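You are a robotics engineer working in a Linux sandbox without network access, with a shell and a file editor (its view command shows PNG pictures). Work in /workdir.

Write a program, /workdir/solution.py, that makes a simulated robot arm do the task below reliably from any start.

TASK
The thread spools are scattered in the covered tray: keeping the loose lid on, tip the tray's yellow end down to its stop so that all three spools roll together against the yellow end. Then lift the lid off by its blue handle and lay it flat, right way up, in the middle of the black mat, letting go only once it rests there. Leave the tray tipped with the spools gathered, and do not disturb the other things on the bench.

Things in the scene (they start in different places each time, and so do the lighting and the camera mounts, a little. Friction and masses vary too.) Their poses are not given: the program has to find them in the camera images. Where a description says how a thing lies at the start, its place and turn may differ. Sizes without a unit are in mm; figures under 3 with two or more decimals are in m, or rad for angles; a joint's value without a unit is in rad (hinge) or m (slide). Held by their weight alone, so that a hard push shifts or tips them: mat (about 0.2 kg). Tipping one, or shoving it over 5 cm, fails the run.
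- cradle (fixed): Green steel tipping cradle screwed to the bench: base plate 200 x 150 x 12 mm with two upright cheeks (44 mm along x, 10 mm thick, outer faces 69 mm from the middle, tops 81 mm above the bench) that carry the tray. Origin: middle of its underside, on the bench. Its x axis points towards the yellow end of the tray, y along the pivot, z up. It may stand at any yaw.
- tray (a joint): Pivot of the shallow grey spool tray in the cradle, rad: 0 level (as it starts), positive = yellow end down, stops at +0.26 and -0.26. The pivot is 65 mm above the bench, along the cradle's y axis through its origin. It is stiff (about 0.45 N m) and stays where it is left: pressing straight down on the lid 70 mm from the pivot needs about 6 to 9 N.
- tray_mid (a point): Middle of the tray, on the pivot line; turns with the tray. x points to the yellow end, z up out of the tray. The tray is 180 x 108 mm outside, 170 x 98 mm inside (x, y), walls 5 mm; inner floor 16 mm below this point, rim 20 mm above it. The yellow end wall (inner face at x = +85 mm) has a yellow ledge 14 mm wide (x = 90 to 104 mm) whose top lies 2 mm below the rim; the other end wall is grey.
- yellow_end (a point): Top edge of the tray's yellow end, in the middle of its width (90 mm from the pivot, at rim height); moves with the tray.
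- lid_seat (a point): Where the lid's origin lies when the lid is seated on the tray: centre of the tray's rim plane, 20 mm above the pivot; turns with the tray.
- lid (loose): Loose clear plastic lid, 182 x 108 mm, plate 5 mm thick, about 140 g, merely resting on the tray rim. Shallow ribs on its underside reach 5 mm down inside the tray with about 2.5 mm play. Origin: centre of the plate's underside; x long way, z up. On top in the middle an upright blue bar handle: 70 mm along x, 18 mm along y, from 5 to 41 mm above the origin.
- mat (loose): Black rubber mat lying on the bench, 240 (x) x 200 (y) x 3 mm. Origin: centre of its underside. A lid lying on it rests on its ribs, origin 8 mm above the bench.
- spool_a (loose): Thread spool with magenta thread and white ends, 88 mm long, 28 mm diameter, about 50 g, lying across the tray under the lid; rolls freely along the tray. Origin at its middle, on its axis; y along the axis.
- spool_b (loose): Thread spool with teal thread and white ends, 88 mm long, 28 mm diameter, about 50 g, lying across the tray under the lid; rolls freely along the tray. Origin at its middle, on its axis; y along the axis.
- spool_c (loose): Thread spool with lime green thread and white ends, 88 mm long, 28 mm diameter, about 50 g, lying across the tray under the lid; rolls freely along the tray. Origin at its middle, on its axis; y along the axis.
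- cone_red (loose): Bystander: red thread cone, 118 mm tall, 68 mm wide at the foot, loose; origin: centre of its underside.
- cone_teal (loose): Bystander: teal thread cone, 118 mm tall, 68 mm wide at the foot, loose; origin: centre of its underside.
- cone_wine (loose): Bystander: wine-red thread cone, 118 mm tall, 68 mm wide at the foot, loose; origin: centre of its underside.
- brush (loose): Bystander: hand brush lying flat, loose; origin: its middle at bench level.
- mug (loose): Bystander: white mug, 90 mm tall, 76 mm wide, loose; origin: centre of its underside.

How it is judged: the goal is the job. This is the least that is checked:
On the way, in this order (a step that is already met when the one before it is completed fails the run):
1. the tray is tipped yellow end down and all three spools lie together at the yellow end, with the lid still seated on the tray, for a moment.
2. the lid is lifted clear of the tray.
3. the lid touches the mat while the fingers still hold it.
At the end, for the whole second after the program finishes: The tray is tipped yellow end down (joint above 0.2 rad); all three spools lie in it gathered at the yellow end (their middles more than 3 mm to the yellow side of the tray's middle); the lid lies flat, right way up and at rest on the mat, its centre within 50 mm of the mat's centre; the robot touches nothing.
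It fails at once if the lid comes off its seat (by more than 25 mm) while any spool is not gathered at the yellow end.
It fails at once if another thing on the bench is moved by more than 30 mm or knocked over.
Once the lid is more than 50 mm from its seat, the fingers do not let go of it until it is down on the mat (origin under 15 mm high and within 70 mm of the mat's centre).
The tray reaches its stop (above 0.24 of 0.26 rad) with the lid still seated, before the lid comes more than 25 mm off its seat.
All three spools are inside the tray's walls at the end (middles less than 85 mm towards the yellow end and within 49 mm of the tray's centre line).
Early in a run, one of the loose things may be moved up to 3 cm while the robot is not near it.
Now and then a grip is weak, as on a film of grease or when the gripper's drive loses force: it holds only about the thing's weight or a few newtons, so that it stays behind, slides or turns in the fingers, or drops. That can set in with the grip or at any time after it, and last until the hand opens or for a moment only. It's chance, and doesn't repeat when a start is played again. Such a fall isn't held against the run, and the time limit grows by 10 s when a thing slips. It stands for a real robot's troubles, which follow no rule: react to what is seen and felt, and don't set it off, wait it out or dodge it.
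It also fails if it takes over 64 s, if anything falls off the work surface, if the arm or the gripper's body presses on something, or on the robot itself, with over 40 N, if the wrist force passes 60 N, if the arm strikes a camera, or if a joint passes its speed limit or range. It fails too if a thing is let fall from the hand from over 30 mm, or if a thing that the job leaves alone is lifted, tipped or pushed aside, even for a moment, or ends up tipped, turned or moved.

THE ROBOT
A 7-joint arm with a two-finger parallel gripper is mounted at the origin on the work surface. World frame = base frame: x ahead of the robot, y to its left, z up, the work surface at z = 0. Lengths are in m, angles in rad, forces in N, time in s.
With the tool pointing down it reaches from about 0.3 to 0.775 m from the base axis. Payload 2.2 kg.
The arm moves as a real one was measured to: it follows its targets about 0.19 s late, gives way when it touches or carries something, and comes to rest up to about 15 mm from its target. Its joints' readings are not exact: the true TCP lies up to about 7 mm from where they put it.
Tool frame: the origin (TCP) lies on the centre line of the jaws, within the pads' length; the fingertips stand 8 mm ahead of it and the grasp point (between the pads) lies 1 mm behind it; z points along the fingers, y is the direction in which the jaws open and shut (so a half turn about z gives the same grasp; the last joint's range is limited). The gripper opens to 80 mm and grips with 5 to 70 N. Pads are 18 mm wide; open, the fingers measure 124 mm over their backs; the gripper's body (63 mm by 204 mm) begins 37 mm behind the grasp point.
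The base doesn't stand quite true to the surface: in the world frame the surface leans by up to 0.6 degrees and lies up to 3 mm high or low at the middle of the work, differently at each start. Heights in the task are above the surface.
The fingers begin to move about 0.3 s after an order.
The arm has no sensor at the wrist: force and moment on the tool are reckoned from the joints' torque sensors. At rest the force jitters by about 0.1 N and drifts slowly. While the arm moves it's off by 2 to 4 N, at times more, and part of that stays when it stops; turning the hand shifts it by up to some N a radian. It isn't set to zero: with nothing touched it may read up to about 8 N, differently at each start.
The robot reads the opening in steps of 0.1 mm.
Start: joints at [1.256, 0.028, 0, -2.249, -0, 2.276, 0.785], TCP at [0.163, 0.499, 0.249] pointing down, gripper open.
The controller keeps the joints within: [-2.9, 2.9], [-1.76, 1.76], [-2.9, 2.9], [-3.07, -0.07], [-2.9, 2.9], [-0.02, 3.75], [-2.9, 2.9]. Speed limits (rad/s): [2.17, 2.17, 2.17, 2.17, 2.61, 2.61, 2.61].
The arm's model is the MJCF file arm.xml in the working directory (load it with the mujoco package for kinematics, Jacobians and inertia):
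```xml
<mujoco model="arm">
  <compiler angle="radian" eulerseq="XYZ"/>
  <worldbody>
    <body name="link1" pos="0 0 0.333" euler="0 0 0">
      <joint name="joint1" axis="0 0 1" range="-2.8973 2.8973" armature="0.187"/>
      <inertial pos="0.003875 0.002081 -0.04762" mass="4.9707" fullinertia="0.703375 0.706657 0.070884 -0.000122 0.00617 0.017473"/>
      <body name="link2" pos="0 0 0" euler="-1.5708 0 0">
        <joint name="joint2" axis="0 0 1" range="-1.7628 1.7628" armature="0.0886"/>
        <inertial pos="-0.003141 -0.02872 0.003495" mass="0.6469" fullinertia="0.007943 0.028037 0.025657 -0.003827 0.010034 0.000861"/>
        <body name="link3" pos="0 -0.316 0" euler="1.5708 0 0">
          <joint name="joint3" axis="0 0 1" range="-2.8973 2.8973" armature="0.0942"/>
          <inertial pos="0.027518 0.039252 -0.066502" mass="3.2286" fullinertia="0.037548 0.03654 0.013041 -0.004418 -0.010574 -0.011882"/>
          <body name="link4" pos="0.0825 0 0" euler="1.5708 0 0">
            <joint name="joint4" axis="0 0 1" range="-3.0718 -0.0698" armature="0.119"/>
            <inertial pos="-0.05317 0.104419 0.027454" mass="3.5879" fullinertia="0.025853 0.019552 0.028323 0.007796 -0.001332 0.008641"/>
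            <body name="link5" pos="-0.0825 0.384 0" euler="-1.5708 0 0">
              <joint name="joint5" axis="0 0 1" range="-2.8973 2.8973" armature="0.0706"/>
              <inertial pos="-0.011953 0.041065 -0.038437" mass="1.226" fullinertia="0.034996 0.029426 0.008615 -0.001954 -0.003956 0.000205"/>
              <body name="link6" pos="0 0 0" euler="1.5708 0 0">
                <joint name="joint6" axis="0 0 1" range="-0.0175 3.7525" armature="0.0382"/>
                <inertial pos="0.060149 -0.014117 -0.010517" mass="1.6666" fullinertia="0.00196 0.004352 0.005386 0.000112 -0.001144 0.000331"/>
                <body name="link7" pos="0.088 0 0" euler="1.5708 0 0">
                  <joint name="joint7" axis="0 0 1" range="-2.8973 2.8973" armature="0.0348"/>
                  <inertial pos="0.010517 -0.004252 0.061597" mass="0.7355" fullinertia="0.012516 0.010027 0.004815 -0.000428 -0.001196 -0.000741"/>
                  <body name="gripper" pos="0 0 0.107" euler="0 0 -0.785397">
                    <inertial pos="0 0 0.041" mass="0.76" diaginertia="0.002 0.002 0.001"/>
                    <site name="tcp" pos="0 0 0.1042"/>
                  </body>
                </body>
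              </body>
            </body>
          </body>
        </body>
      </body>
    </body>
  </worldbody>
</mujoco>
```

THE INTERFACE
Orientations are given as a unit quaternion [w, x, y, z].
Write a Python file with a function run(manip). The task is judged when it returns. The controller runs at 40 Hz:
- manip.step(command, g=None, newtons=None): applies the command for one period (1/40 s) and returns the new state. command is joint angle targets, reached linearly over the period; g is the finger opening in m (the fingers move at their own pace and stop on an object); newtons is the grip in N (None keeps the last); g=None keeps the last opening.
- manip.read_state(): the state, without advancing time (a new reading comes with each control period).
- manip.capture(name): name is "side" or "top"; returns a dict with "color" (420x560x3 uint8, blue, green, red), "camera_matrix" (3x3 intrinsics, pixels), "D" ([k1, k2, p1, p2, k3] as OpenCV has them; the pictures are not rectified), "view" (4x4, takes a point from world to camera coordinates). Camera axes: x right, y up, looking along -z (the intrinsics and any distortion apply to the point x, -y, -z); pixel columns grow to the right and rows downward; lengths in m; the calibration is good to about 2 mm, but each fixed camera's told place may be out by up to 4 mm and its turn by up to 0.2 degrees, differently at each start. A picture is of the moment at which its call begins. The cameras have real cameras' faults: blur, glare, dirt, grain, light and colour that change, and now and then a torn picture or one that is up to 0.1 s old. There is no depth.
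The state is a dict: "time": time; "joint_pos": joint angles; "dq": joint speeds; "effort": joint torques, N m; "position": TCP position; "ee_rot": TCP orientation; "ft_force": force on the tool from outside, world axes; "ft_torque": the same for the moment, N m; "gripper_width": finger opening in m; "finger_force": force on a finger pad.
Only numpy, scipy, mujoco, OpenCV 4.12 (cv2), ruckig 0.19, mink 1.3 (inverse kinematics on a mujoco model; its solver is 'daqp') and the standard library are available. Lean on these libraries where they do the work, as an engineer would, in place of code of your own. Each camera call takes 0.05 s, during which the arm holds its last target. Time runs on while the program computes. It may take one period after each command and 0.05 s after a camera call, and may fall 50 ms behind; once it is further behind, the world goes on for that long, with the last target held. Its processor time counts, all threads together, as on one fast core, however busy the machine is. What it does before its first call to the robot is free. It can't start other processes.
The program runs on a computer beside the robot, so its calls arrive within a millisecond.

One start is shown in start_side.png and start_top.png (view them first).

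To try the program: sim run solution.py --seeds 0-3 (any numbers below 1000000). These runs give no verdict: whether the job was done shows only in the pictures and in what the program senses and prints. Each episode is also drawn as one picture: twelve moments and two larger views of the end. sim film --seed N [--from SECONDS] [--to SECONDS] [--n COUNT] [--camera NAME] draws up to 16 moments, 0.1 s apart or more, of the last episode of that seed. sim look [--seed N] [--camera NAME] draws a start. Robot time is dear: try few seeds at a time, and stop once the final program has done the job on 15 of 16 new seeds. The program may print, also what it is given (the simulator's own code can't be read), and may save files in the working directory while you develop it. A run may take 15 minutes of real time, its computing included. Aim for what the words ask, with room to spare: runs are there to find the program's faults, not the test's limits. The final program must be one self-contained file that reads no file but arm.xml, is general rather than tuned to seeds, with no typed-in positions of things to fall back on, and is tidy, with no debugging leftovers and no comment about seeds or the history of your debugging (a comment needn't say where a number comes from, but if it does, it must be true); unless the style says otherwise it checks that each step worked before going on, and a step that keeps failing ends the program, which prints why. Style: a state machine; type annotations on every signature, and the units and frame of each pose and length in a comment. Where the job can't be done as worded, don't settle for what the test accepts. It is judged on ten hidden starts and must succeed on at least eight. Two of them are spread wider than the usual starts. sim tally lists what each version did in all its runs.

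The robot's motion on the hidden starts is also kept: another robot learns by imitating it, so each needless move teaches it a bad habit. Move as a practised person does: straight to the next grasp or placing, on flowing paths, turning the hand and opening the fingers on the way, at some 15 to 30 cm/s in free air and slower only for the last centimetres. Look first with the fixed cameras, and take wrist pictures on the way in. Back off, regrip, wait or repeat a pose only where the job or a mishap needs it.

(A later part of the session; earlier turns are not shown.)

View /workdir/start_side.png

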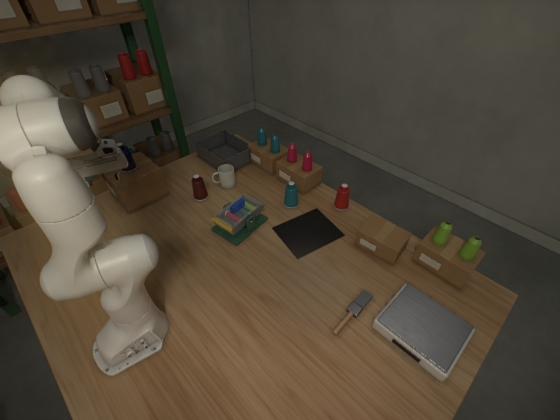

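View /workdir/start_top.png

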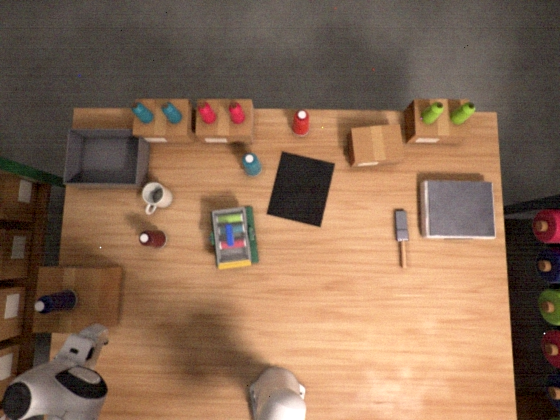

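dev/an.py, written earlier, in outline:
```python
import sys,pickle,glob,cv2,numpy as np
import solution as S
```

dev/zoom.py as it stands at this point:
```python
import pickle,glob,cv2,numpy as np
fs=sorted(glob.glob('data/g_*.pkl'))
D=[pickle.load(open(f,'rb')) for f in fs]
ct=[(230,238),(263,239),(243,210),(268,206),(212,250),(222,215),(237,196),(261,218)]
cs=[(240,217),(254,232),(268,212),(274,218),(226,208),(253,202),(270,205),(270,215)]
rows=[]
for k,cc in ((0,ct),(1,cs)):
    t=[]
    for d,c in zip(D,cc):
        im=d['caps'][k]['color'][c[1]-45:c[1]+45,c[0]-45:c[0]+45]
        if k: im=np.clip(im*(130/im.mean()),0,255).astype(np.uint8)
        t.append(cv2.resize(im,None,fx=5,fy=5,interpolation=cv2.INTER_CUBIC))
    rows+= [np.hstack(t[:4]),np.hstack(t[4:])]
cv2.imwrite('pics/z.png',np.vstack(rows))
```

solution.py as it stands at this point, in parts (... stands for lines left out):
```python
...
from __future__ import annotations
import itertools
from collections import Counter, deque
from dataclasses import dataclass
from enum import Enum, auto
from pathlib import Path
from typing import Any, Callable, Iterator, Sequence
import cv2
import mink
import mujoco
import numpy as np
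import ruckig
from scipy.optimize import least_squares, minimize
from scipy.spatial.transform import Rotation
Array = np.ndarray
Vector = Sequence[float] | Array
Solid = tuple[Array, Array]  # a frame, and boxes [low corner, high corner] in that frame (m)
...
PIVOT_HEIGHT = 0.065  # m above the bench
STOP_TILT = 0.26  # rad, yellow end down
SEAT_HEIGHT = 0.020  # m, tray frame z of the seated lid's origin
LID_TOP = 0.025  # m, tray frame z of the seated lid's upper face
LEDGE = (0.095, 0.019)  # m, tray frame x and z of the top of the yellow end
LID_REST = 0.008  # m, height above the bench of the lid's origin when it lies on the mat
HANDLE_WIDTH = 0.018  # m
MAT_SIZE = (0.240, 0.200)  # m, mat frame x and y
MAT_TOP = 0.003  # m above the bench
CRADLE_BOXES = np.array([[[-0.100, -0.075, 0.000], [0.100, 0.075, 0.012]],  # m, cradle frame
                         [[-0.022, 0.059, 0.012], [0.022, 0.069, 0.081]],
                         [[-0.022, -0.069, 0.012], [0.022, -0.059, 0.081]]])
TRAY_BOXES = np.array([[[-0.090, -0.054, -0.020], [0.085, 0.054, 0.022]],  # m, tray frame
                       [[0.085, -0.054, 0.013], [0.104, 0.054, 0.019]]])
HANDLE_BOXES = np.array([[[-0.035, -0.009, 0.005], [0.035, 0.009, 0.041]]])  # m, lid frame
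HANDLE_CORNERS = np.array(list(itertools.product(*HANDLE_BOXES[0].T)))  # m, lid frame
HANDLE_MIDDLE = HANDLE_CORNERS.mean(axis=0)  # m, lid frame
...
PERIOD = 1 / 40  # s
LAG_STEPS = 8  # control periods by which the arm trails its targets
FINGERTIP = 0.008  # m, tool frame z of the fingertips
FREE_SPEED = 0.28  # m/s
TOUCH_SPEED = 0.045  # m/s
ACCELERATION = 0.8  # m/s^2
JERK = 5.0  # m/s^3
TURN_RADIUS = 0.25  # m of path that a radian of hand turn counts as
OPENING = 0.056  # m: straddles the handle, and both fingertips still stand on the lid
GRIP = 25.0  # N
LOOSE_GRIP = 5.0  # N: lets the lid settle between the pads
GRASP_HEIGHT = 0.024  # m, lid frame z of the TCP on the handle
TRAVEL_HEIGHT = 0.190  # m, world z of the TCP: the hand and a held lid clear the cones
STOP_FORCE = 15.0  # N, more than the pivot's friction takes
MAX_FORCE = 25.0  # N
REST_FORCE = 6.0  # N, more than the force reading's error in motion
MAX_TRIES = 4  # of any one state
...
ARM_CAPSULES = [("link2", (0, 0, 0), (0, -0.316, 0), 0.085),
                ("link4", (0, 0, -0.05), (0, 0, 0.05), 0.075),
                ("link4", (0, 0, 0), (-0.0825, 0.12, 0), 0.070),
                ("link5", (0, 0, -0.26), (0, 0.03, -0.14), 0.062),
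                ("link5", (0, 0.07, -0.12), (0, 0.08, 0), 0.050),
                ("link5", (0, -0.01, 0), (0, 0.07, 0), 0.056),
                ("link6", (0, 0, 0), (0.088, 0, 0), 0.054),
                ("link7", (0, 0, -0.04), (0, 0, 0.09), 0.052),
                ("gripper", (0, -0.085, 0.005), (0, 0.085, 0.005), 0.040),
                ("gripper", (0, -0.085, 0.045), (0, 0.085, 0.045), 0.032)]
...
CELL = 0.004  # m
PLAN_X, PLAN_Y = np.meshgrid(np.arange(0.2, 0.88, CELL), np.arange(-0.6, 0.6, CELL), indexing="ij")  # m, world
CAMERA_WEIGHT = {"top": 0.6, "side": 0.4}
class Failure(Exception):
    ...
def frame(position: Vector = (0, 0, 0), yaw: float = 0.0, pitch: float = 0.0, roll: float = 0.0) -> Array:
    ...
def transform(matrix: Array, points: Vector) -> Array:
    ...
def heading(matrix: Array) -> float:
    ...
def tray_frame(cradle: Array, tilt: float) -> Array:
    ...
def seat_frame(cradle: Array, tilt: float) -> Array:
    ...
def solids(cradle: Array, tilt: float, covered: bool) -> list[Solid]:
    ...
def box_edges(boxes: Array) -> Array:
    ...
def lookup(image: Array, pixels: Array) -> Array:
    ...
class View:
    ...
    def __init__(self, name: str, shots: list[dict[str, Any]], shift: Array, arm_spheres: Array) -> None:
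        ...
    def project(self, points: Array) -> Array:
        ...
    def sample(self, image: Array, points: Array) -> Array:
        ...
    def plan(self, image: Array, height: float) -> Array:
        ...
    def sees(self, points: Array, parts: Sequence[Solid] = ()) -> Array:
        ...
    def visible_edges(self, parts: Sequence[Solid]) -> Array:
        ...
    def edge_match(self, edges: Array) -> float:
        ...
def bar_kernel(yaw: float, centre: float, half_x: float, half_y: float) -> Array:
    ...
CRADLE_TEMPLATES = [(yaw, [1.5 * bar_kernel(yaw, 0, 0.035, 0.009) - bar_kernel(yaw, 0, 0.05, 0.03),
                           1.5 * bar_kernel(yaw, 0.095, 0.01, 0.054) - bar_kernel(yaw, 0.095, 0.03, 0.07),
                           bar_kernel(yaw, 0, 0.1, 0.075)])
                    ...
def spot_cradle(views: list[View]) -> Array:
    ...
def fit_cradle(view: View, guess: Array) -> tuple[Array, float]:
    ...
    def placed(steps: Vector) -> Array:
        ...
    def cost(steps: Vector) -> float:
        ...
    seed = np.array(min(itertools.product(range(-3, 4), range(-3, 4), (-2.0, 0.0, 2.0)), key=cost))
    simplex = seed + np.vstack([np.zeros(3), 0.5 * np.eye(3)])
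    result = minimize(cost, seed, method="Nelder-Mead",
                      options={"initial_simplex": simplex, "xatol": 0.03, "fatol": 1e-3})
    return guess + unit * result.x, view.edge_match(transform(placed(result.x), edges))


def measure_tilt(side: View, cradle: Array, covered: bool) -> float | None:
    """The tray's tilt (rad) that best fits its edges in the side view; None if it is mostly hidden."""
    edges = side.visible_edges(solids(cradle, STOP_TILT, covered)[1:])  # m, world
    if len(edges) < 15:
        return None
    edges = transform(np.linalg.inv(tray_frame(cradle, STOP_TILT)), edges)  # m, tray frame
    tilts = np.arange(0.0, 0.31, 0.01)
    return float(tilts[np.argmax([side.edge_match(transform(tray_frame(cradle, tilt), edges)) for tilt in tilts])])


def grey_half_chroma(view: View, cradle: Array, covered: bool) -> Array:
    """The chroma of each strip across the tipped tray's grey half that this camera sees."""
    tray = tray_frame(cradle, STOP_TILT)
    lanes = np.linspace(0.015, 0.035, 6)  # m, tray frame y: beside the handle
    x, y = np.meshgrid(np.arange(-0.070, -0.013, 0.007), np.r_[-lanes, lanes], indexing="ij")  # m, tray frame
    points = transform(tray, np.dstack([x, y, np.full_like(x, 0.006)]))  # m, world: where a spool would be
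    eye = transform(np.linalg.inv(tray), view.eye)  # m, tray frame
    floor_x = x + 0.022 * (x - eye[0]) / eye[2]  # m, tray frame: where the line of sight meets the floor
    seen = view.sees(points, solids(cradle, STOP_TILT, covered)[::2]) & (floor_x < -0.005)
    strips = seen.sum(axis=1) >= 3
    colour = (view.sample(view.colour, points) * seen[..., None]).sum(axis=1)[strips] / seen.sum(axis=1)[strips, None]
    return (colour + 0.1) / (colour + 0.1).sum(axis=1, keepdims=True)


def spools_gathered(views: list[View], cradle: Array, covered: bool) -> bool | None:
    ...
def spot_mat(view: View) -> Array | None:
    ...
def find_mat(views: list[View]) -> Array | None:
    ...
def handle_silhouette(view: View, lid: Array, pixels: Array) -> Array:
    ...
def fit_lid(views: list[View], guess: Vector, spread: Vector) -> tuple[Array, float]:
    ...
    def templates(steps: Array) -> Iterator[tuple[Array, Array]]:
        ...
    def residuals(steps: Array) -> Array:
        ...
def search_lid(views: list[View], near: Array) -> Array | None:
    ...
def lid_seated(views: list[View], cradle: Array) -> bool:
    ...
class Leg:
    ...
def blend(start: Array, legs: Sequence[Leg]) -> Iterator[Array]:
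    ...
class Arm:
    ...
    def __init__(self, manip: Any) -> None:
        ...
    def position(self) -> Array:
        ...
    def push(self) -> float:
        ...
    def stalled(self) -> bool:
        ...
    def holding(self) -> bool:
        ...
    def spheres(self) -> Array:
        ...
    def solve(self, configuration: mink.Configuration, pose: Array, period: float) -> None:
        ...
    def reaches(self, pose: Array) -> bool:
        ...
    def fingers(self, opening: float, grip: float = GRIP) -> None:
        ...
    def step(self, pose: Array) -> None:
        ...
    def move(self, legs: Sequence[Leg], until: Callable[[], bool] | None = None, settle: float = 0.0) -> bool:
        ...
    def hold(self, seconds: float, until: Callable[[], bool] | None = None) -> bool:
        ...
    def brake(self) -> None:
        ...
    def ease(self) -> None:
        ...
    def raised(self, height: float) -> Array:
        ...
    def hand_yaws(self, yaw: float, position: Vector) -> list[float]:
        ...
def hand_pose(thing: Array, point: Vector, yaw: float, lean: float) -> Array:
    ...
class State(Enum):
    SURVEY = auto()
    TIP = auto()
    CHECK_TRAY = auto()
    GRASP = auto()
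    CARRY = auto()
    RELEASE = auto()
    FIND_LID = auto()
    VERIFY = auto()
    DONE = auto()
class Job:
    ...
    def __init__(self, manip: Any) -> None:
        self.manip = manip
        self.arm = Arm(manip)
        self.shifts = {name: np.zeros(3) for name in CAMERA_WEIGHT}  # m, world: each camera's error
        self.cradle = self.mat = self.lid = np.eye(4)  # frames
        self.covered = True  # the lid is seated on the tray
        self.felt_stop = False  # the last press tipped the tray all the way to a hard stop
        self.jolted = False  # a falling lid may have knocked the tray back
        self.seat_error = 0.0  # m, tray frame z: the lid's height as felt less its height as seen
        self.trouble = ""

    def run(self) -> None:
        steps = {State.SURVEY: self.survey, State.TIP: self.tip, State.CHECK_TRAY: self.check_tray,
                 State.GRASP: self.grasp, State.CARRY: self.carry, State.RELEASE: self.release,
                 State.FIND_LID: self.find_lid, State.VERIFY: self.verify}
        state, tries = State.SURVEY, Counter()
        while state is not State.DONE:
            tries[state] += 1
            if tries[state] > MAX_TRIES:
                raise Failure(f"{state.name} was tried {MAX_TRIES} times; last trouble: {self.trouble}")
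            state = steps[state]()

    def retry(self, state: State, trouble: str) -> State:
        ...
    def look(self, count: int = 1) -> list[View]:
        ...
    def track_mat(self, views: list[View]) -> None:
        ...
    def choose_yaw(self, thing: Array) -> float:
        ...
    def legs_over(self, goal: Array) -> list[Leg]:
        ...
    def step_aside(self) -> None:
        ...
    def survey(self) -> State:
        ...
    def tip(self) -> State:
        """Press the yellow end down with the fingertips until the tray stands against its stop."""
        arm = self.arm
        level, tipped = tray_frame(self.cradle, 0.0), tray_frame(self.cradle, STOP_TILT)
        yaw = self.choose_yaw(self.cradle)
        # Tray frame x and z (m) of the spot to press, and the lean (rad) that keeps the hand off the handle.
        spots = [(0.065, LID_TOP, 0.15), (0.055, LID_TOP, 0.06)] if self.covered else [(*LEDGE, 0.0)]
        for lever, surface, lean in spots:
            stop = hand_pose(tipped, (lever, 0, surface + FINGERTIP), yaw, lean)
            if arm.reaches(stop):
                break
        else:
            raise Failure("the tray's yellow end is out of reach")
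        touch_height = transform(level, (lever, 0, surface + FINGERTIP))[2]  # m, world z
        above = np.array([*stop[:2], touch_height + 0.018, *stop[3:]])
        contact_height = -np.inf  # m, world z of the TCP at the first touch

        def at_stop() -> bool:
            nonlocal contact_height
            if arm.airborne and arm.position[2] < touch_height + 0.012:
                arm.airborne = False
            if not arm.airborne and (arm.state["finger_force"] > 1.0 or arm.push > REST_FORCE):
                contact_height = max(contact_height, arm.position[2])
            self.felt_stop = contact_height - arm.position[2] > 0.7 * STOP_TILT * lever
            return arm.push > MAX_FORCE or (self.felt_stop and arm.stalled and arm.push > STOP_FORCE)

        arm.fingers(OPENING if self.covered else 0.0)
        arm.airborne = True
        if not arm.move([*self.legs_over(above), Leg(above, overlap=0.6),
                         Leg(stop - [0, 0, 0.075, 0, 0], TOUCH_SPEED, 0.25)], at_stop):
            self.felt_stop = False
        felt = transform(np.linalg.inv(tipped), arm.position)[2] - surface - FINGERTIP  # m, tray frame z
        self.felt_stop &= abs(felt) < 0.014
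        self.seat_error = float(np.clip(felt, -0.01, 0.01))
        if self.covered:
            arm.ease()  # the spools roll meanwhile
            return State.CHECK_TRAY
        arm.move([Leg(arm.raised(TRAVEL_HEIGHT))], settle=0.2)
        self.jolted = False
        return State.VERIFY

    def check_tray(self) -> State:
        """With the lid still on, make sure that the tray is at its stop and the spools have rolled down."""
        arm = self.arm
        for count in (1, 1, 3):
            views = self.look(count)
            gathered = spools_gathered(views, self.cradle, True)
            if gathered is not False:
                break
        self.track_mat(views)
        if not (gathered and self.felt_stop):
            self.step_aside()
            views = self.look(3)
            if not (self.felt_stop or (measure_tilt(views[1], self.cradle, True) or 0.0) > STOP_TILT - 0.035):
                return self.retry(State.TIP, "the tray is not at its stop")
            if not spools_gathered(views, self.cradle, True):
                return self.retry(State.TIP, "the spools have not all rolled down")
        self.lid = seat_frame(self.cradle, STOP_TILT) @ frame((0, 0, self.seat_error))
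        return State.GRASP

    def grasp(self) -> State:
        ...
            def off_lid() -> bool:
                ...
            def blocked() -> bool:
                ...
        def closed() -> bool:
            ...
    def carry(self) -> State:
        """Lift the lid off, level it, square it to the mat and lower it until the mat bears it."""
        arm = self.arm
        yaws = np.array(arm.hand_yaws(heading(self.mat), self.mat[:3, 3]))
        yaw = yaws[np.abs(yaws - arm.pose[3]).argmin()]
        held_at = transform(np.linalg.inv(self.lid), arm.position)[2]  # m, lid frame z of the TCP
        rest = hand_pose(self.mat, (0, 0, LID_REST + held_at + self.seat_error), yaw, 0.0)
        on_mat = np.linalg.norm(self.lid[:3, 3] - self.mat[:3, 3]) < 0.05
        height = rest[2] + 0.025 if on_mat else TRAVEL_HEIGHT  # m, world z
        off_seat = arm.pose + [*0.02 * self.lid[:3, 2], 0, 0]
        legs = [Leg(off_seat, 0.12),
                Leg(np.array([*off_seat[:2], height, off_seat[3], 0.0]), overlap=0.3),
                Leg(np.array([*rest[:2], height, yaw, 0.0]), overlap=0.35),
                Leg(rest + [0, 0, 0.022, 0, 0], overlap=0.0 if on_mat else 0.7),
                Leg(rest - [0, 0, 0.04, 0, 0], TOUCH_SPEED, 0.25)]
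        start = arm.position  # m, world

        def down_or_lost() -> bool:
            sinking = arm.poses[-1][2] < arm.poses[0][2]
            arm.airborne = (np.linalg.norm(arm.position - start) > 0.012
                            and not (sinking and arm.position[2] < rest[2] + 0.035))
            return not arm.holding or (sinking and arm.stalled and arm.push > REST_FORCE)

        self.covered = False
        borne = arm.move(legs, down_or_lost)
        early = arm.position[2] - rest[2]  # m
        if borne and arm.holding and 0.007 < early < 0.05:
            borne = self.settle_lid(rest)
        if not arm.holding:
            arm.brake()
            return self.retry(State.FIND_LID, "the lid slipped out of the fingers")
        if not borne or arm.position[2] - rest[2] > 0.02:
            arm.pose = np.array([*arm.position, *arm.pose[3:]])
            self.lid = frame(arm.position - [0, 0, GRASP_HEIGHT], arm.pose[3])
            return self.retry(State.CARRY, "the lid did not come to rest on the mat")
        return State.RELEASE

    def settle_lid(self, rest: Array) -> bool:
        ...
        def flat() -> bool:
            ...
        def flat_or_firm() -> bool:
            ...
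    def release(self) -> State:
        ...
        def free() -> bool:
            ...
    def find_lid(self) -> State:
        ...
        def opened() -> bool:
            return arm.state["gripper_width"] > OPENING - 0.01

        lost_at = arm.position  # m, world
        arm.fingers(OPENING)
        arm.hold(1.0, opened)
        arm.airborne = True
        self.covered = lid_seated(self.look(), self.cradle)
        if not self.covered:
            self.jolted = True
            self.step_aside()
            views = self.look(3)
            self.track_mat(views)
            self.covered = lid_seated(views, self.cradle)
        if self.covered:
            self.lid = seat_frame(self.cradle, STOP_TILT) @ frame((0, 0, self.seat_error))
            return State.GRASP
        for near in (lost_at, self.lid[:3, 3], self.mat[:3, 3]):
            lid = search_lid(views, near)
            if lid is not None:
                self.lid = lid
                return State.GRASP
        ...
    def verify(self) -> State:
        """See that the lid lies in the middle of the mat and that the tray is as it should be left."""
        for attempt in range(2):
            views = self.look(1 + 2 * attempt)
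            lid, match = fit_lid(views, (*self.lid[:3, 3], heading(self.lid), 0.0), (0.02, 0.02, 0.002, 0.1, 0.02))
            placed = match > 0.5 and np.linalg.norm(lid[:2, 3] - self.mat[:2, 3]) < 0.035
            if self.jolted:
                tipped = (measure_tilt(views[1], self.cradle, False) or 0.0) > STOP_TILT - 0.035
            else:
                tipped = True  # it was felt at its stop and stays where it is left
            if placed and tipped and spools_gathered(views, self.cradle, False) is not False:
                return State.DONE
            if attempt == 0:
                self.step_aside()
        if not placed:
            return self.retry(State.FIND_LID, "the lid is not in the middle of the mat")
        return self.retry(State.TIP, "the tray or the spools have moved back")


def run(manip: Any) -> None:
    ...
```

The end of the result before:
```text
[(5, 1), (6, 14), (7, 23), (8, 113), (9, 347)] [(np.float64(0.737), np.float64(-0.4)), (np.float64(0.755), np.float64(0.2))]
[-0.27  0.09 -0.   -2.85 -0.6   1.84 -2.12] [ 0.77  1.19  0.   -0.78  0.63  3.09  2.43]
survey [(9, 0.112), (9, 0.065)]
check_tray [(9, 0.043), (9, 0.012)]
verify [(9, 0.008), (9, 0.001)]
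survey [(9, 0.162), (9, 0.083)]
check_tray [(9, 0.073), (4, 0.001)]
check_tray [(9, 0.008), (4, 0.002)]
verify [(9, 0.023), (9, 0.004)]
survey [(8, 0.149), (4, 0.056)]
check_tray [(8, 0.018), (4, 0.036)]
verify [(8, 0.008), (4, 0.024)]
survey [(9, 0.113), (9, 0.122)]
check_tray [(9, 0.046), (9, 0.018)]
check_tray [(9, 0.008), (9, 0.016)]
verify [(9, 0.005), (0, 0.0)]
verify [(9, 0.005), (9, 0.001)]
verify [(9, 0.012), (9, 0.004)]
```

```bash
cd /workdir; cat > dev/ed3.py <<'E'
exec(open('dev/ed2.py').read().split("rep('''")[0])
s=s.replace('seat_error','height_error')
rep("# m, tray frame z: the lid's height as felt less its height as seen","# m: how much higher the arm feels things than the cameras see them")
rep("                self.lid = lid\n","                self.lid = lid @ frame((0, 0, self.height_error))\n")
rep("arm.position[2] - rest[2] > 0.02:","arm.position[2] - rest[2] > 0.026:")
rep('''            if self.jolted:
                tipped = (measure_tilt(views[1], self.cradle, False) or 0.0) > STOP_TILT - 0.035
            else:
                tipped = True  # it was felt at its stop and stays where it is left
''','''            tipped = not self.jolted or seen_at_stop(views[1], self.cradle, False)
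''')
rep("(measure_tilt(views[1], self.cradle, True) or 0.0) > STOP_TILT - 0.035","seen_at_stop(views[1], self.cradle, True)")
between('def measure_tilt','def grey_half','''def seen_at_stop(side: View, cradle: Array, covered: bool) -> bool:
    """Whether the tray's edges in the side view fit best with the tray at its stop."""
    edges = side.visible_edges(solids(cradle, STOP_TILT, covered)[1:])  # m, world
    edges = transform(np.linalg.inv(tray_frame(cradle, STOP_TILT)), edges)  # m, tray frame
    tilts = np.arange(0.0, 0.31, 0.01)  # rad
    tilt = tilts[np.argmax([side.edge_match(transform(tray_frame(cradle, tilt), edges)) for tilt in tilts])]
    return bool(len(edges) >= 15 and tilt > STOP_TILT - 0.035)


''')
open('solution.py','w').write(s)
E
python dev/ed3.py; rm logs/r_*
cat > dev/an.py <<'E'
import sys,pickle,glob,cv2,numpy as np
sys.path.insert(0,'.')
import solution as S
np.set_printoptions(precision=1,suppress=True,linewidth=220)
def views(l): return [S.View(n,l['caps'][i::2],l['shifts'][n],l['spheres']) for i,n in enumerate(('top','side'))]
if __name__=='__main__':
  for f in sys.argv[1:]:
    d=pickle.load(open(f,'rb')); C=d['cradle']; log=d['log']; o=[]
    for l in d['looks'][1:]:
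        if l['tag'] not in('check_tray','verify'): continue
        vs=views(l); cov=l['tag']=='check_tray'
        c=max((S.grey_half_chroma(v,C,cov) for v in vs),key=len); o.append(f"{l['tag'][:3]} n{len(c)} {np.linalg.norm(c[:,None]-c,axis=2).max(initial=0):.3f} stop={S.seen_at_stop(vs[1],C,cov)}")
        if not cov:
            L,m=S.fit_lid(vs,(*l['lid'][:3,3],S.heading(l['lid']),0),(.02,.02,.002,.1,.02)); R=np.linalg.inv(d['mat'])@L; o.append(f'lid {m:.2f} {R[:2,3]*1e3} {np.degrees((S.heading(R)+1.57)%np.pi-1.57):.0f}deg')
    g=[l for l in log if l[0]=='grasp']; r=[l for l in log if l[0]=='release']; c=[l for l in log if l[0]=='carry']
    T=np.linalg.inv(S.tray_frame(C,.26)); t=[l for l in log if l[0]=='tip'][-1]
    e=S.transform(T,t[5]['position'])-[.065,0,.033]
    print(f[5:],*o,sep=' | ')
    if r: print('     press err',e*1e3,'grasp err',(S.transform(T,g[-1][5]['position'])-[0,0,.044+e[2]])*1e3,'dF close',g[-1][5]['ft_force']-g[-8][5]['ft_force'],'rest z',round(r[0][5]['position'][2]*1e3,1),'exp',round((S.transform(T,g[-1][5]['position'])[2]-.012)*1e3,1),'min ff',round(min(l[5]['finger_force'] for l in c),1),'rel ff',max(l[5]['finger_force'] for l in r if l[5]['gripper_width']>.021))
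E
sim run dev/wrap.py --seeds 4-9; python dev/an.py logs/r_*
```

```text
seed 4: stopped at 0.80 s: the program stopped with an error, or used up its computing time (0.8 s, 0.47 s of it while the program computed)
  peaks (forces smoothed over 0.04 s; joint_speed as a share of its limit): {'wrist_N': 0.03, 'joint_speed': 0.0}
  printed:
    Traceback (most recent call last):
      File "/workdir/dev/wrap.py", line 27, in run
        try: job.run(); print('DONE')
             ~~~~~~~^^
      File "/workdir/solution.py", line 605, in run
        state = steps[state]()
      File "/workdir/dev/wrap.py", line 20, in w
        old=spy.tag; spy.tag=n; t=manip.read_state()['time']; r=f(*a); spy.tag=old
                                                                ~^^^^
      File "/workdir/solution.py", line 690, in tip
        if not arm.move([*self.legs_over(above), Leg(above, overlap=0.6),
               ~~~~~~~~^^^^^^^^^^^^^^^^^^^^^^^^^^^^^^^^^^^^^^^^^^^^^^^^^^
      File "/workdir/solution.py", line 534, in move
        self.step(pose)
        ~~~~~~~~~^^^^^^
      File "/workdir/solution.py", line 521, in step
        self.state = self.manip.step(self.configuration.q, g=self.opening, newtons=self.grip)
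                     ~~~~~~~~~~~~~~~^^^^^^^^^^^^^^^^^^^^^^^^^^^^^^^^^^^^^^^^^^^^^^^^^^^^^^^^^
      File "/workdir/dev/wrap.py", line 11, in step
        s.log.append((s.tag,a.pose.copy(),a.trim.copy(),a.trimming,a.push,st));
                                                        ^^^^^^^^^^
    AttributeError: 'Arm' object has no attribute 'trimming'
    
    During handling of the above exception, another exception occurred:
    
    Traceback (most recent call last):
      File "/workdir/dev/wrap.py", line 30, in run
        print('cradle',job.cradle[:2,3].round(3),round(S.heading(job.cradle),2),'seat_err',round(job.seat_error,4),'felt',job.felt_stop)
                                                                                                 ^^^^^^^^^^^^^^
    AttributeError: 'Job' object has no attribute 'seat_error'. Did you mean: 'height_error'?
    survey 0.0-0.8; 
seed 5: stopped at 0.82 s: the program stopped with an error, or used up its computing time (0.82 s, 0.5 s of it while the program computed)
  peaks (forces smoothed over 0.04 s; joint_speed as a share of its limit): {'wrist_N': 0.04, 'joint_speed': 0.0}
  printed:
    Traceback (most recent call last):
      File "/workdir/dev/wrap.py", line 27, in run
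        try: job.run(); print('DONE')
             ~~~~~~~^^
      File "/workdir/solution.py", line 605, in run
        state = steps[state]()
      File "/workdir/dev/wrap.py", line 20, in w
        old=spy.tag; spy.tag=n; t=manip.read_state()['time']; r=f(*a); spy.tag=old
                                                                ~^^^^
      File "/workdir/solution.py", line 690, in tip
        if not arm.move([*self.legs_over(above), Leg(above, overlap=0.6),
               ~~~~~~~~^^^^^^^^^^^^^^^^^^^^^^^^^^^^^^^^^^^^^^^^^^^^^^^^^^
      File "/workdir/solution.py", line 534, in move
        self.step(pose)
        ~~~~~~~~~^^^^^^
      File "/workdir/solution.py", line 521, in step
        self.state = self.manip.step(self.configuration.q, g=self.opening, newtons=self.grip)
                     ~~~~~~~~~~~~~~~^^^^^^^^^^^^^^^^^^^^^^^^^^^^^^^^^^^^^^^^^^^^^^^^^^^^^^^^^
      File "/workdir/dev/wrap.py", line 11, in step
        s.log.append((s.tag,a.pose.copy(),a.trim.copy(),a.trimming,a.push,st));
                                                        ^^^^^^^^^^
    AttributeError: 'Arm' object has no attribute 'trimming'
    
    During handling of the above exception, another exception occurred:
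    
    Traceback (most recent call last):
      File "/workdir/dev/wrap.py", line 30, in run
        print('cradle',job.cradle[:2,3].round(3),round(S.heading(job.cradle),2),'seat_err',round(job.seat_error,4),'felt',job.felt_stop)
                                                                                                 ^^^^^^^^^^^^^^
    AttributeError: 'Job' object has no attribute 'seat_error'. Did you mean: 'height_error'?
    survey 0.0-0.8; 
seed 6: stopped at 0.63 s: the program stopped with an error, or used up its computing time (0.63 s, 0.31 s of it while the program computed)
  peaks (forces smoothed over 0.04 s; joint_speed as a share of its limit): {'wrist_N': 0.04, 'joint_speed': 0.0}
  printed:
    Traceback (most recent call last):
      File "/workdir/dev/wrap.py", line 27, in run
        try: job.run(); print('DONE')
             ~~~~~~~^^
      File "/workdir/solution.py", line 605, in run
        state = steps[state]()
      File "/workdir/dev/wrap.py", line 20, in w
        old=spy.tag; spy.tag=n; t=manip.read_state()['time']; r=f(*a); spy.tag=old
                                                                ~^^^^
      File "/workdir/solution.py", line 690, in tip
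        if not arm.move([*self.legs_over(above), Leg(above, overlap=0.6),
               ~~~~~~~~^^^^^^^^^^^^^^^^^^^^^^^^^^^^^^^^^^^^^^^^^^^^^^^^^^
      File "/workdir/solution.py", line 534, in move
        self.step(pose)
        ~~~~~~~~~^^^^^^
      File "/workdir/solution.py", line 521, in step
        self.state = self.manip.step(self.configuration.q, g=self.opening, newtons=self.grip)
                     ~~~~~~~~~~~~~~~^^^^^^^^^^^^^^^^^^^^^^^^^^^^^^^^^^^^^^^^^^^^^^^^^^^^^^^^^
      File "/workdir/dev/wrap.py", line 11, in step
        s.log.append((s.tag,a.pose.copy(),a.trim.copy(),a.trimming,a.push,st));
                                                        ^^^^^^^^^^
    AttributeError: 'Arm' object has no attribute 'trimming'
    
    During handling of the above exception, another exception occurred:
    
    Traceback (most recent call last):
      File "/workdir/dev/wrap.py", line 30, in run
        print('cradle',job.cradle[:2,3].round(3),round(S.heading(job.cradle),2),'seat_err',round(job.seat_error,4),'felt',job.felt_stop)
                                                                                                 ^^^^^^^^^^^^^^
    AttributeError: 'Job' object has no attribute 'seat_error'. Did you mean: 'height_error'?
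    survey 0.0-0.6; 
seed 7: stopped at 0.81 s: the program stopped with an error, or used up its computing time (0.81 s, 0.48 s of it while the program computed)
  peaks (forces smoothed over 0.04 s; joint_speed as a share of its limit): {'wrist_N': 0.05, 'joint_speed': 0.0}
  printed:
    Traceback (most recent call last):
      File "/workdir/dev/wrap.py", line 27, in run
        try: job.run(); print('DONE')
             ~~~~~~~^^
      File "/workdir/solution.py", line 605, in run
        state = steps[state]()
      File "/workdir/dev/wrap.py", line 20, in w
        old=spy.tag; spy.tag=n; t=manip.read_state()['time']; r=f(*a); spy.tag=old
                                                                ~^^^^
      File "/workdir/solution.py", line 690, in tip
        if not arm.move([*self.legs_over(above), Leg(above, overlap=0.6),
               ~~~~~~~~^^^^^^^^^^^^^^^^^^^^^^^^^^^^^^^^^^^^^^^^^^^^^^^^^^
      File "/workdir/solution.py", line 534, in move
        self.step(pose)
        ~~~~~~~~~^^^^^^
      File "/workdir/solution.py", line 521, in step
        self.state = self.manip.step(self.configuration.q, g=self.opening, newtons=self.grip)
                     ~~~~~~~~~~~~~~~^^^^^^^^^^^^^^^^^^^^^^^^^^^^^^^^^^^^^^^^^^^^^^^^^^^^^^^^^
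      File "/workdir/dev/wrap.py", line 11, in step
        s.log.append((s.tag,a.pose.copy(),a.trim.copy(),a.trimming,a.push,st));
                                                        ^^^^^^^^^^
    AttributeError: 'Arm' object has no attribute 'trimming'
    
    During handling of the above exception, another exception occurred:
    
    Traceback (most recent call last):
      File "/workdir/dev/wrap.py", line 30, in run
        print('cradle',job.cradle[:2,3].round(3),round(S.heading(job.cradle),2),'seat_err',round(job.seat_error,4),'felt',job.felt_stop)
                                                                                                 ^^^^^^^^^^^^^^
    AttributeError: 'Job' object has no attribute 'seat_error'. Did you mean: 'height_error'?
    survey 0.0-0.8; 
seed 8: stopped at 0.80 s: the program stopped with an error, or used up its computing time (0.8 s, 0.47 s of it while the program computed)
  peaks (forces smoothed over 0.04 s; joint_speed as a share of its limit): {'wrist_N': 0.05, 'joint_speed': 0.0}
  printed:
    Traceback (most recent call last):
      File "/workdir/dev/wrap.py", line 27, in run
        try: job.run(); print('DONE')
             ~~~~~~~^^
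      File "/workdir/solution.py", line 605, in run
        state = steps[state]()
      File "/workdir/dev/wrap.py", line 20, in w
        old=spy.tag; spy.tag=n; t=manip.read_state()['time']; r=f(*a); spy.tag=old
                                                                ~^^^^
      File "/workdir/solution.py", line 690, in tip
        if not arm.move([*self.legs_over(above), Leg(above, overlap=0.6),
               ~~~~~~~~^^^^^^^^^^^^^^^^^^^^^^^^^^^^^^^^^^^^^^^^^^^^^^^^^^
      File "/workdir/solution.py", line 534, in move
        self.step(pose)
        ~~~~~~~~~^^^^^^
      File "/workdir/solution.py", line 521, in step
        self.state = self.manip.step(self.configuration.q, g=self.opening, newtons=self.grip)
                     ~~~~~~~~~~~~~~~^^^^^^^^^^^^^^^^^^^^^^^^^^^^^^^^^^^^^^^^^^^^^^^^^^^^^^^^^
      File "/workdir/dev/wrap.py", line 11, in step
        s.log.append((s.tag,a.pose.copy(),a.trim.copy(),a.trimming,a.push,st));
                                                        ^^^^^^^^^^
    AttributeError: 'Arm' object has no attribute 'trimming'
    
    During handling of the above exception, another exception occurred:
    
    Traceback (most recent call last):
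      File "/workdir/dev/wrap.py", line 30, in run
        print('cradle',job.cradle[:2,3].round(3),round(S.heading(job.cradle),2),'seat_err',round(job.seat_error,4),'felt',job.felt_stop)
                                                                                                 ^^^^^^^^^^^^^^
    AttributeError: 'Job' object has no attribute 'seat_error'. Did you mean: 'height_error'?
    survey 0.0-0.8; 
seed 9: stopped at 0.67 s: the program stopped with an error, or used up its computing time (0.67 s, 0.35 s of it while the program computed)
  peaks (forces smoothed over 0.04 s; joint_speed as a share of its limit): {'wrist_N': 0.02, 'joint_speed': 0.0}
  printed:
    Traceback (most recent call last):
      File "/workdir/dev/wrap.py", line 27, in run
        try: job.run(); print('DONE')
             ~~~~~~~^^
      File "/workdir/solution.py", line 605, in run
        state = steps[state]()
      File "/workdir/dev/wrap.py", line 20, in w
        old=spy.tag; spy.tag=n; t=manip.read_state()['time']; r=f(*a); spy.tag=old
                                                                ~^^^^
      File "/workdir/solution.py", line 690, in tip
        if not arm.move([*self.legs_over(above), Leg(above, overlap=0.6),
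               ~~~~~~~~^^^^^^^^^^^^^^^^^^^^^^^^^^^^^^^^^^^^^^^^^^^^^^^^^^
      File "/workdir/solution.py", line 534, in move
        self.step(pose)
        ~~~~~~~~~^^^^^^
      File "/workdir/solution.py", line 521, in step
        self.state = self.manip.step(self.configuration.q, g=self.opening, newtons=self.grip)
                     ~~~~~~~~~~~~~~~^^^^^^^^^^^^^^^^^^^^^^^^^^^^^^^^^^^^^^^^^^^^^^^^^^^^^^^^^
      File "/workdir/dev/wrap.py", line 11, in step
        s.log.append((s.tag,a.pose.copy(),a.trim.copy(),a.trimming,a.push,st));
                                                        ^^^^^^^^^^
    AttributeError: 'Arm' object has no attribute 'trimming'
    
    During handling of the above exception, another exception occurred:
    
    Traceback (most recent call last):
      File "/workdir/dev/wrap.py", line 30, in run
        print('cradle',job.cradle[:2,3].round(3),round(S.heading(job.cradle),2),'seat_err',round(job.seat_error,4),'felt',job.felt_stop)
                                                                                                 ^^^^^^^^^^^^^^
    AttributeError: 'Job' object has no attribute 'seat_error'. Did you mean: 'height_error'?
    survey 0.0-0.7; 
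seed 4 drawn, picture: /workdir/pics/film_20_4.png
seed 5 drawn, picture: /workdir/pics/film_20_5.png
seed 6 drawn, picture: /workdir/pics/film_20_6.png
seed 7 drawn, picture: /workdir/pics/film_20_7.png
seed 8 drawn, picture: /workdir/pics/film_20_8.png
seed 9 drawn, picture: /workdir/pics/film_20_9.png
6 run
Traceback (most recent call last):
  File "/workdir/dev/an.py", line 8, in <module>
    d=pickle.load(open(f,'rb')); C=d['cradle']; log=d['log']; o=[]
                  ~~~~^^^^^^^^
FileNotFoundError: [Errno 2] No such file or directory: 'logs/r_*'
```

```bash
cd /workdir; sed -i 's/a.trimming/a.airborne/; s/job.seat_error/job.height_error/' dev/wrap.py; sim run dev/wrap.py --seeds 4-7 | grep -v picture; python dev/an.py logs/r_*
```

```text
seed 4: ran (12.75 s, 0.45 s of it while the program computed)
  peaks (forces smoothed over 0.04 s; joint_speed as a share of its limit): {'wrist_N': 24.58, 'joint_speed': 0.52}
  printed:
    survey 0.0-0.8; tip 0.8-4.3; check_tray 4.3-4.4; grasp 4.4-6.3; carry 6.3-9.8; release 9.8-11.3; verify 11.3-11.4; DONE
    cradle [0.483 0.24 ] -2.63 seat_err 0.0049 felt True
seed 5: ran (14.45 s, 0.42 s of it while the program computed)
  peaks (forces smoothed over 0.04 s; joint_speed as a share of its limit): {'wrist_N': 20.07, 'joint_speed': 0.35}
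  printed:
    survey 0.0-0.7; tip 0.7-5.7; check_tray 5.7-5.8; grasp 5.8-7.5; carry 7.5-11.4; release 11.4-13.1; verify 13.1-13.2; DONE
    cradle [0.666 0.144] -1.35 seat_err 0.0049 felt True
seed 6: ran (14.22 s, 0.45 s of it while the program computed)
  peaks (forces smoothed over 0.04 s; joint_speed as a share of its limit): {'wrist_N': 16.46, 'joint_speed': 0.41}
  printed:
    survey 0.0-0.8; tip 0.8-5.2; check_tray 5.2-5.3; grasp 5.3-7.1; carry 7.1-11.2; release 11.2-12.8; verify 12.8-12.9; DONE
    cradle [0.61  0.194] -0.79 seat_err 0.0075 felt True
seed 7: ran (14.0 s, 0.45 s of it while the program computed)
  peaks (forces smoothed over 0.04 s; joint_speed as a share of its limit): {'wrist_N': 20.42, 'joint_speed': 0.41}
  printed:
    survey 0.0-0.8; tip 0.8-5.3; check_tray 5.3-5.5; grasp 5.5-7.3; carry 7.3-11.0; release 11.0-12.6; verify 12.6-12.7; DONE
    cradle [0.592 0.082] -1.73 seat_err 0.0051 felt True
4 run
r_483_240.pkl | che n9 0.005 stop=True | ver n9 0.001 stop=True | lid 0.96 [7.4 6. ] -0deg
     press err [6.8 0.4 5.1] grasp err [ 0.2 -1.3 -2.3] dF close [-0.2 -0.6  0.4] rest z 37.2 exp 34.9 min ff 24.9 rel ff 0.0
r_592_82.pkl | che n9 0.021 stop=True | ver n9 0.012 stop=False | lid 0.92 [-5.4  1.9] 3deg
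     press err [ 2.4 -2.2  5.7] grasp err [-0.3  3.5 -0.7] dF close [ 2.4  0.8 -1.5] rest z 33.2 exp 37.0 min ff 24.9 rel ff 0.0
r_610_194.pkl | che n9 0.014 stop=True | ver n9 0.017 stop=False | lid 0.90 [2.3 4.8] 2deg
     press err [ 0.7 -2.5  8.3] grasp err [-0.6 -0.5 -0.1] dF close [1.4 2.  0. ] rest z 39.7 exp 40.2 min ff 24.6 rel ff 0.0
r_666_144.pkl | che n9 0.010 stop=True | ver n9 0.014 stop=False | lid 0.90 [-5.8  4.1] 3deg
     press err [ 1.8 -1.5  5.8] grasp err [1.2 1.9 2.3] dF close [ 5.6  3.3 -1.6] rest z 31.6 exp 40.1 min ff 24.4 rel ff 0.0
```

```bash
cd /workdir; cat > dev/ti.py <<'E'
from an import *
tiles=[]
for f in sys.argv[1:]:
    d=pickle.load(open(f,'rb')); C=d['cradle']
    t=[l for l in d['log'] if l[0]=='tip']; i=next(i for i,l in enumerate(t) if l[5]['finger_force']>1)
    p0,p1=(S.transform(np.linalg.inv(S.tray_frame(C,0)),l[5]['position']) for l in (t[i],t[-1]))
    print(f,'travel',(p0[2]-p1[2])*1e3,'x',p0[0]*1e3,p1[0]*1e3,'push',np.array([l[4] for l in t[i::3]]))
    for l in d['looks'][1:]:
        if l['tag'] not in('verify','find_lid'): continue
        v=views(l)[1]; E=v.visible_edges(S.solids(C,.26,False)[1:]); e=S.transform(np.linalg.inv(S.tray_frame(C,.26)),E)
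        print('  ',l['tag'],len(e),np.array([v.edge_match(S.transform(S.tray_frame(C,a),e))*100 for a in np.arange(.1,.35,.02)]))
        u=v.project(S.transform(C,[0,0,.06])).astype(int)
        im=cv2.resize(np.clip(v.colour*200,0,255).astype(np.uint8)[u[1]-40:u[1]+40,u[0]-40:u[0]+40],None,fx=5,fy=5,interpolation=cv2.INTER_CUBIC)
        for p in (v.project(E).reshape(-1,2)[::2]-u+40+.5)*5-.5: cv2.circle(im,tuple(np.round(p).astype(int)),1,(0,0,255),-1)
        tiles.append(im)
tiles+=[0*im]*(-len(tiles)%4)
cv2.imwrite('pics/z.png',np.vstack([np.hstack(tiles[i:i+4]) for i in range(0,len(tiles),4)]))
E
python dev/ti.py logs/r_*
```

View /workdir/pics/z.png

```text
logs/r_483_240.pkl travel 21.797346025342083 x 78.21047759137828 79.21604503538543 push [ 0.9  5.7  6.2  8.4  8.1  8.2  7.4  7.6  6.4  6.7 26.2 16.  16.  16.  14.2 11.1  9.1]
   verify 38 [22.9 25.  28.3 31.4 33.7 35.1 35.6 35.6 35.  33.9 32.7 31.4 30. ]
logs/r_592_82.pkl travel 19.46302741651426 x 73.2906126691271 75.07195311375558 push [ 1.7  2.5  5.6  7.8  8.2  9.2  9.1  9.6 10.3  9.9 10.1 35.6 20.2 20.1 20.3 18.5 15.2 11.8 10.1]
   verify 9 [26.2 27.8 29.5 31.  32.4 33.5 34.4 35.1 35.4 35.5 35.3 34.9 34.3]
logs/r_610_194.pkl travel 17.543509584668477 x 68.52846094045317 74.08625612257669 push [-0.5 -0.2 -1.1  3.2  4.8  5.4  6.2  7.   6.4  6.3  8.1  7.8 10.7 12.8 12.7 11.9 10.6  7.6  1.1]
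   verify 0 [0. 0. 0. 0. 0. 0. 0. 0. 0. 0. 0. 0. 0.]
logs/r_666_144.pkl travel 18.368306540420736 x 70.95703417325034 74.5652969075737 push [ 1.4  1.4  4.9  6.6  7.3  8.7  9.   9.4  9.5  8.8  8.4  6.8 14.8 15.6 17.3 17.5 17.5 17.1 13.   9.1  4.3]
   verify 5 [11.1 15.1 18.6 22.  24.6 26.8 28.4 29.7 30.4 30.8 30.7 30.4 29.7]
```

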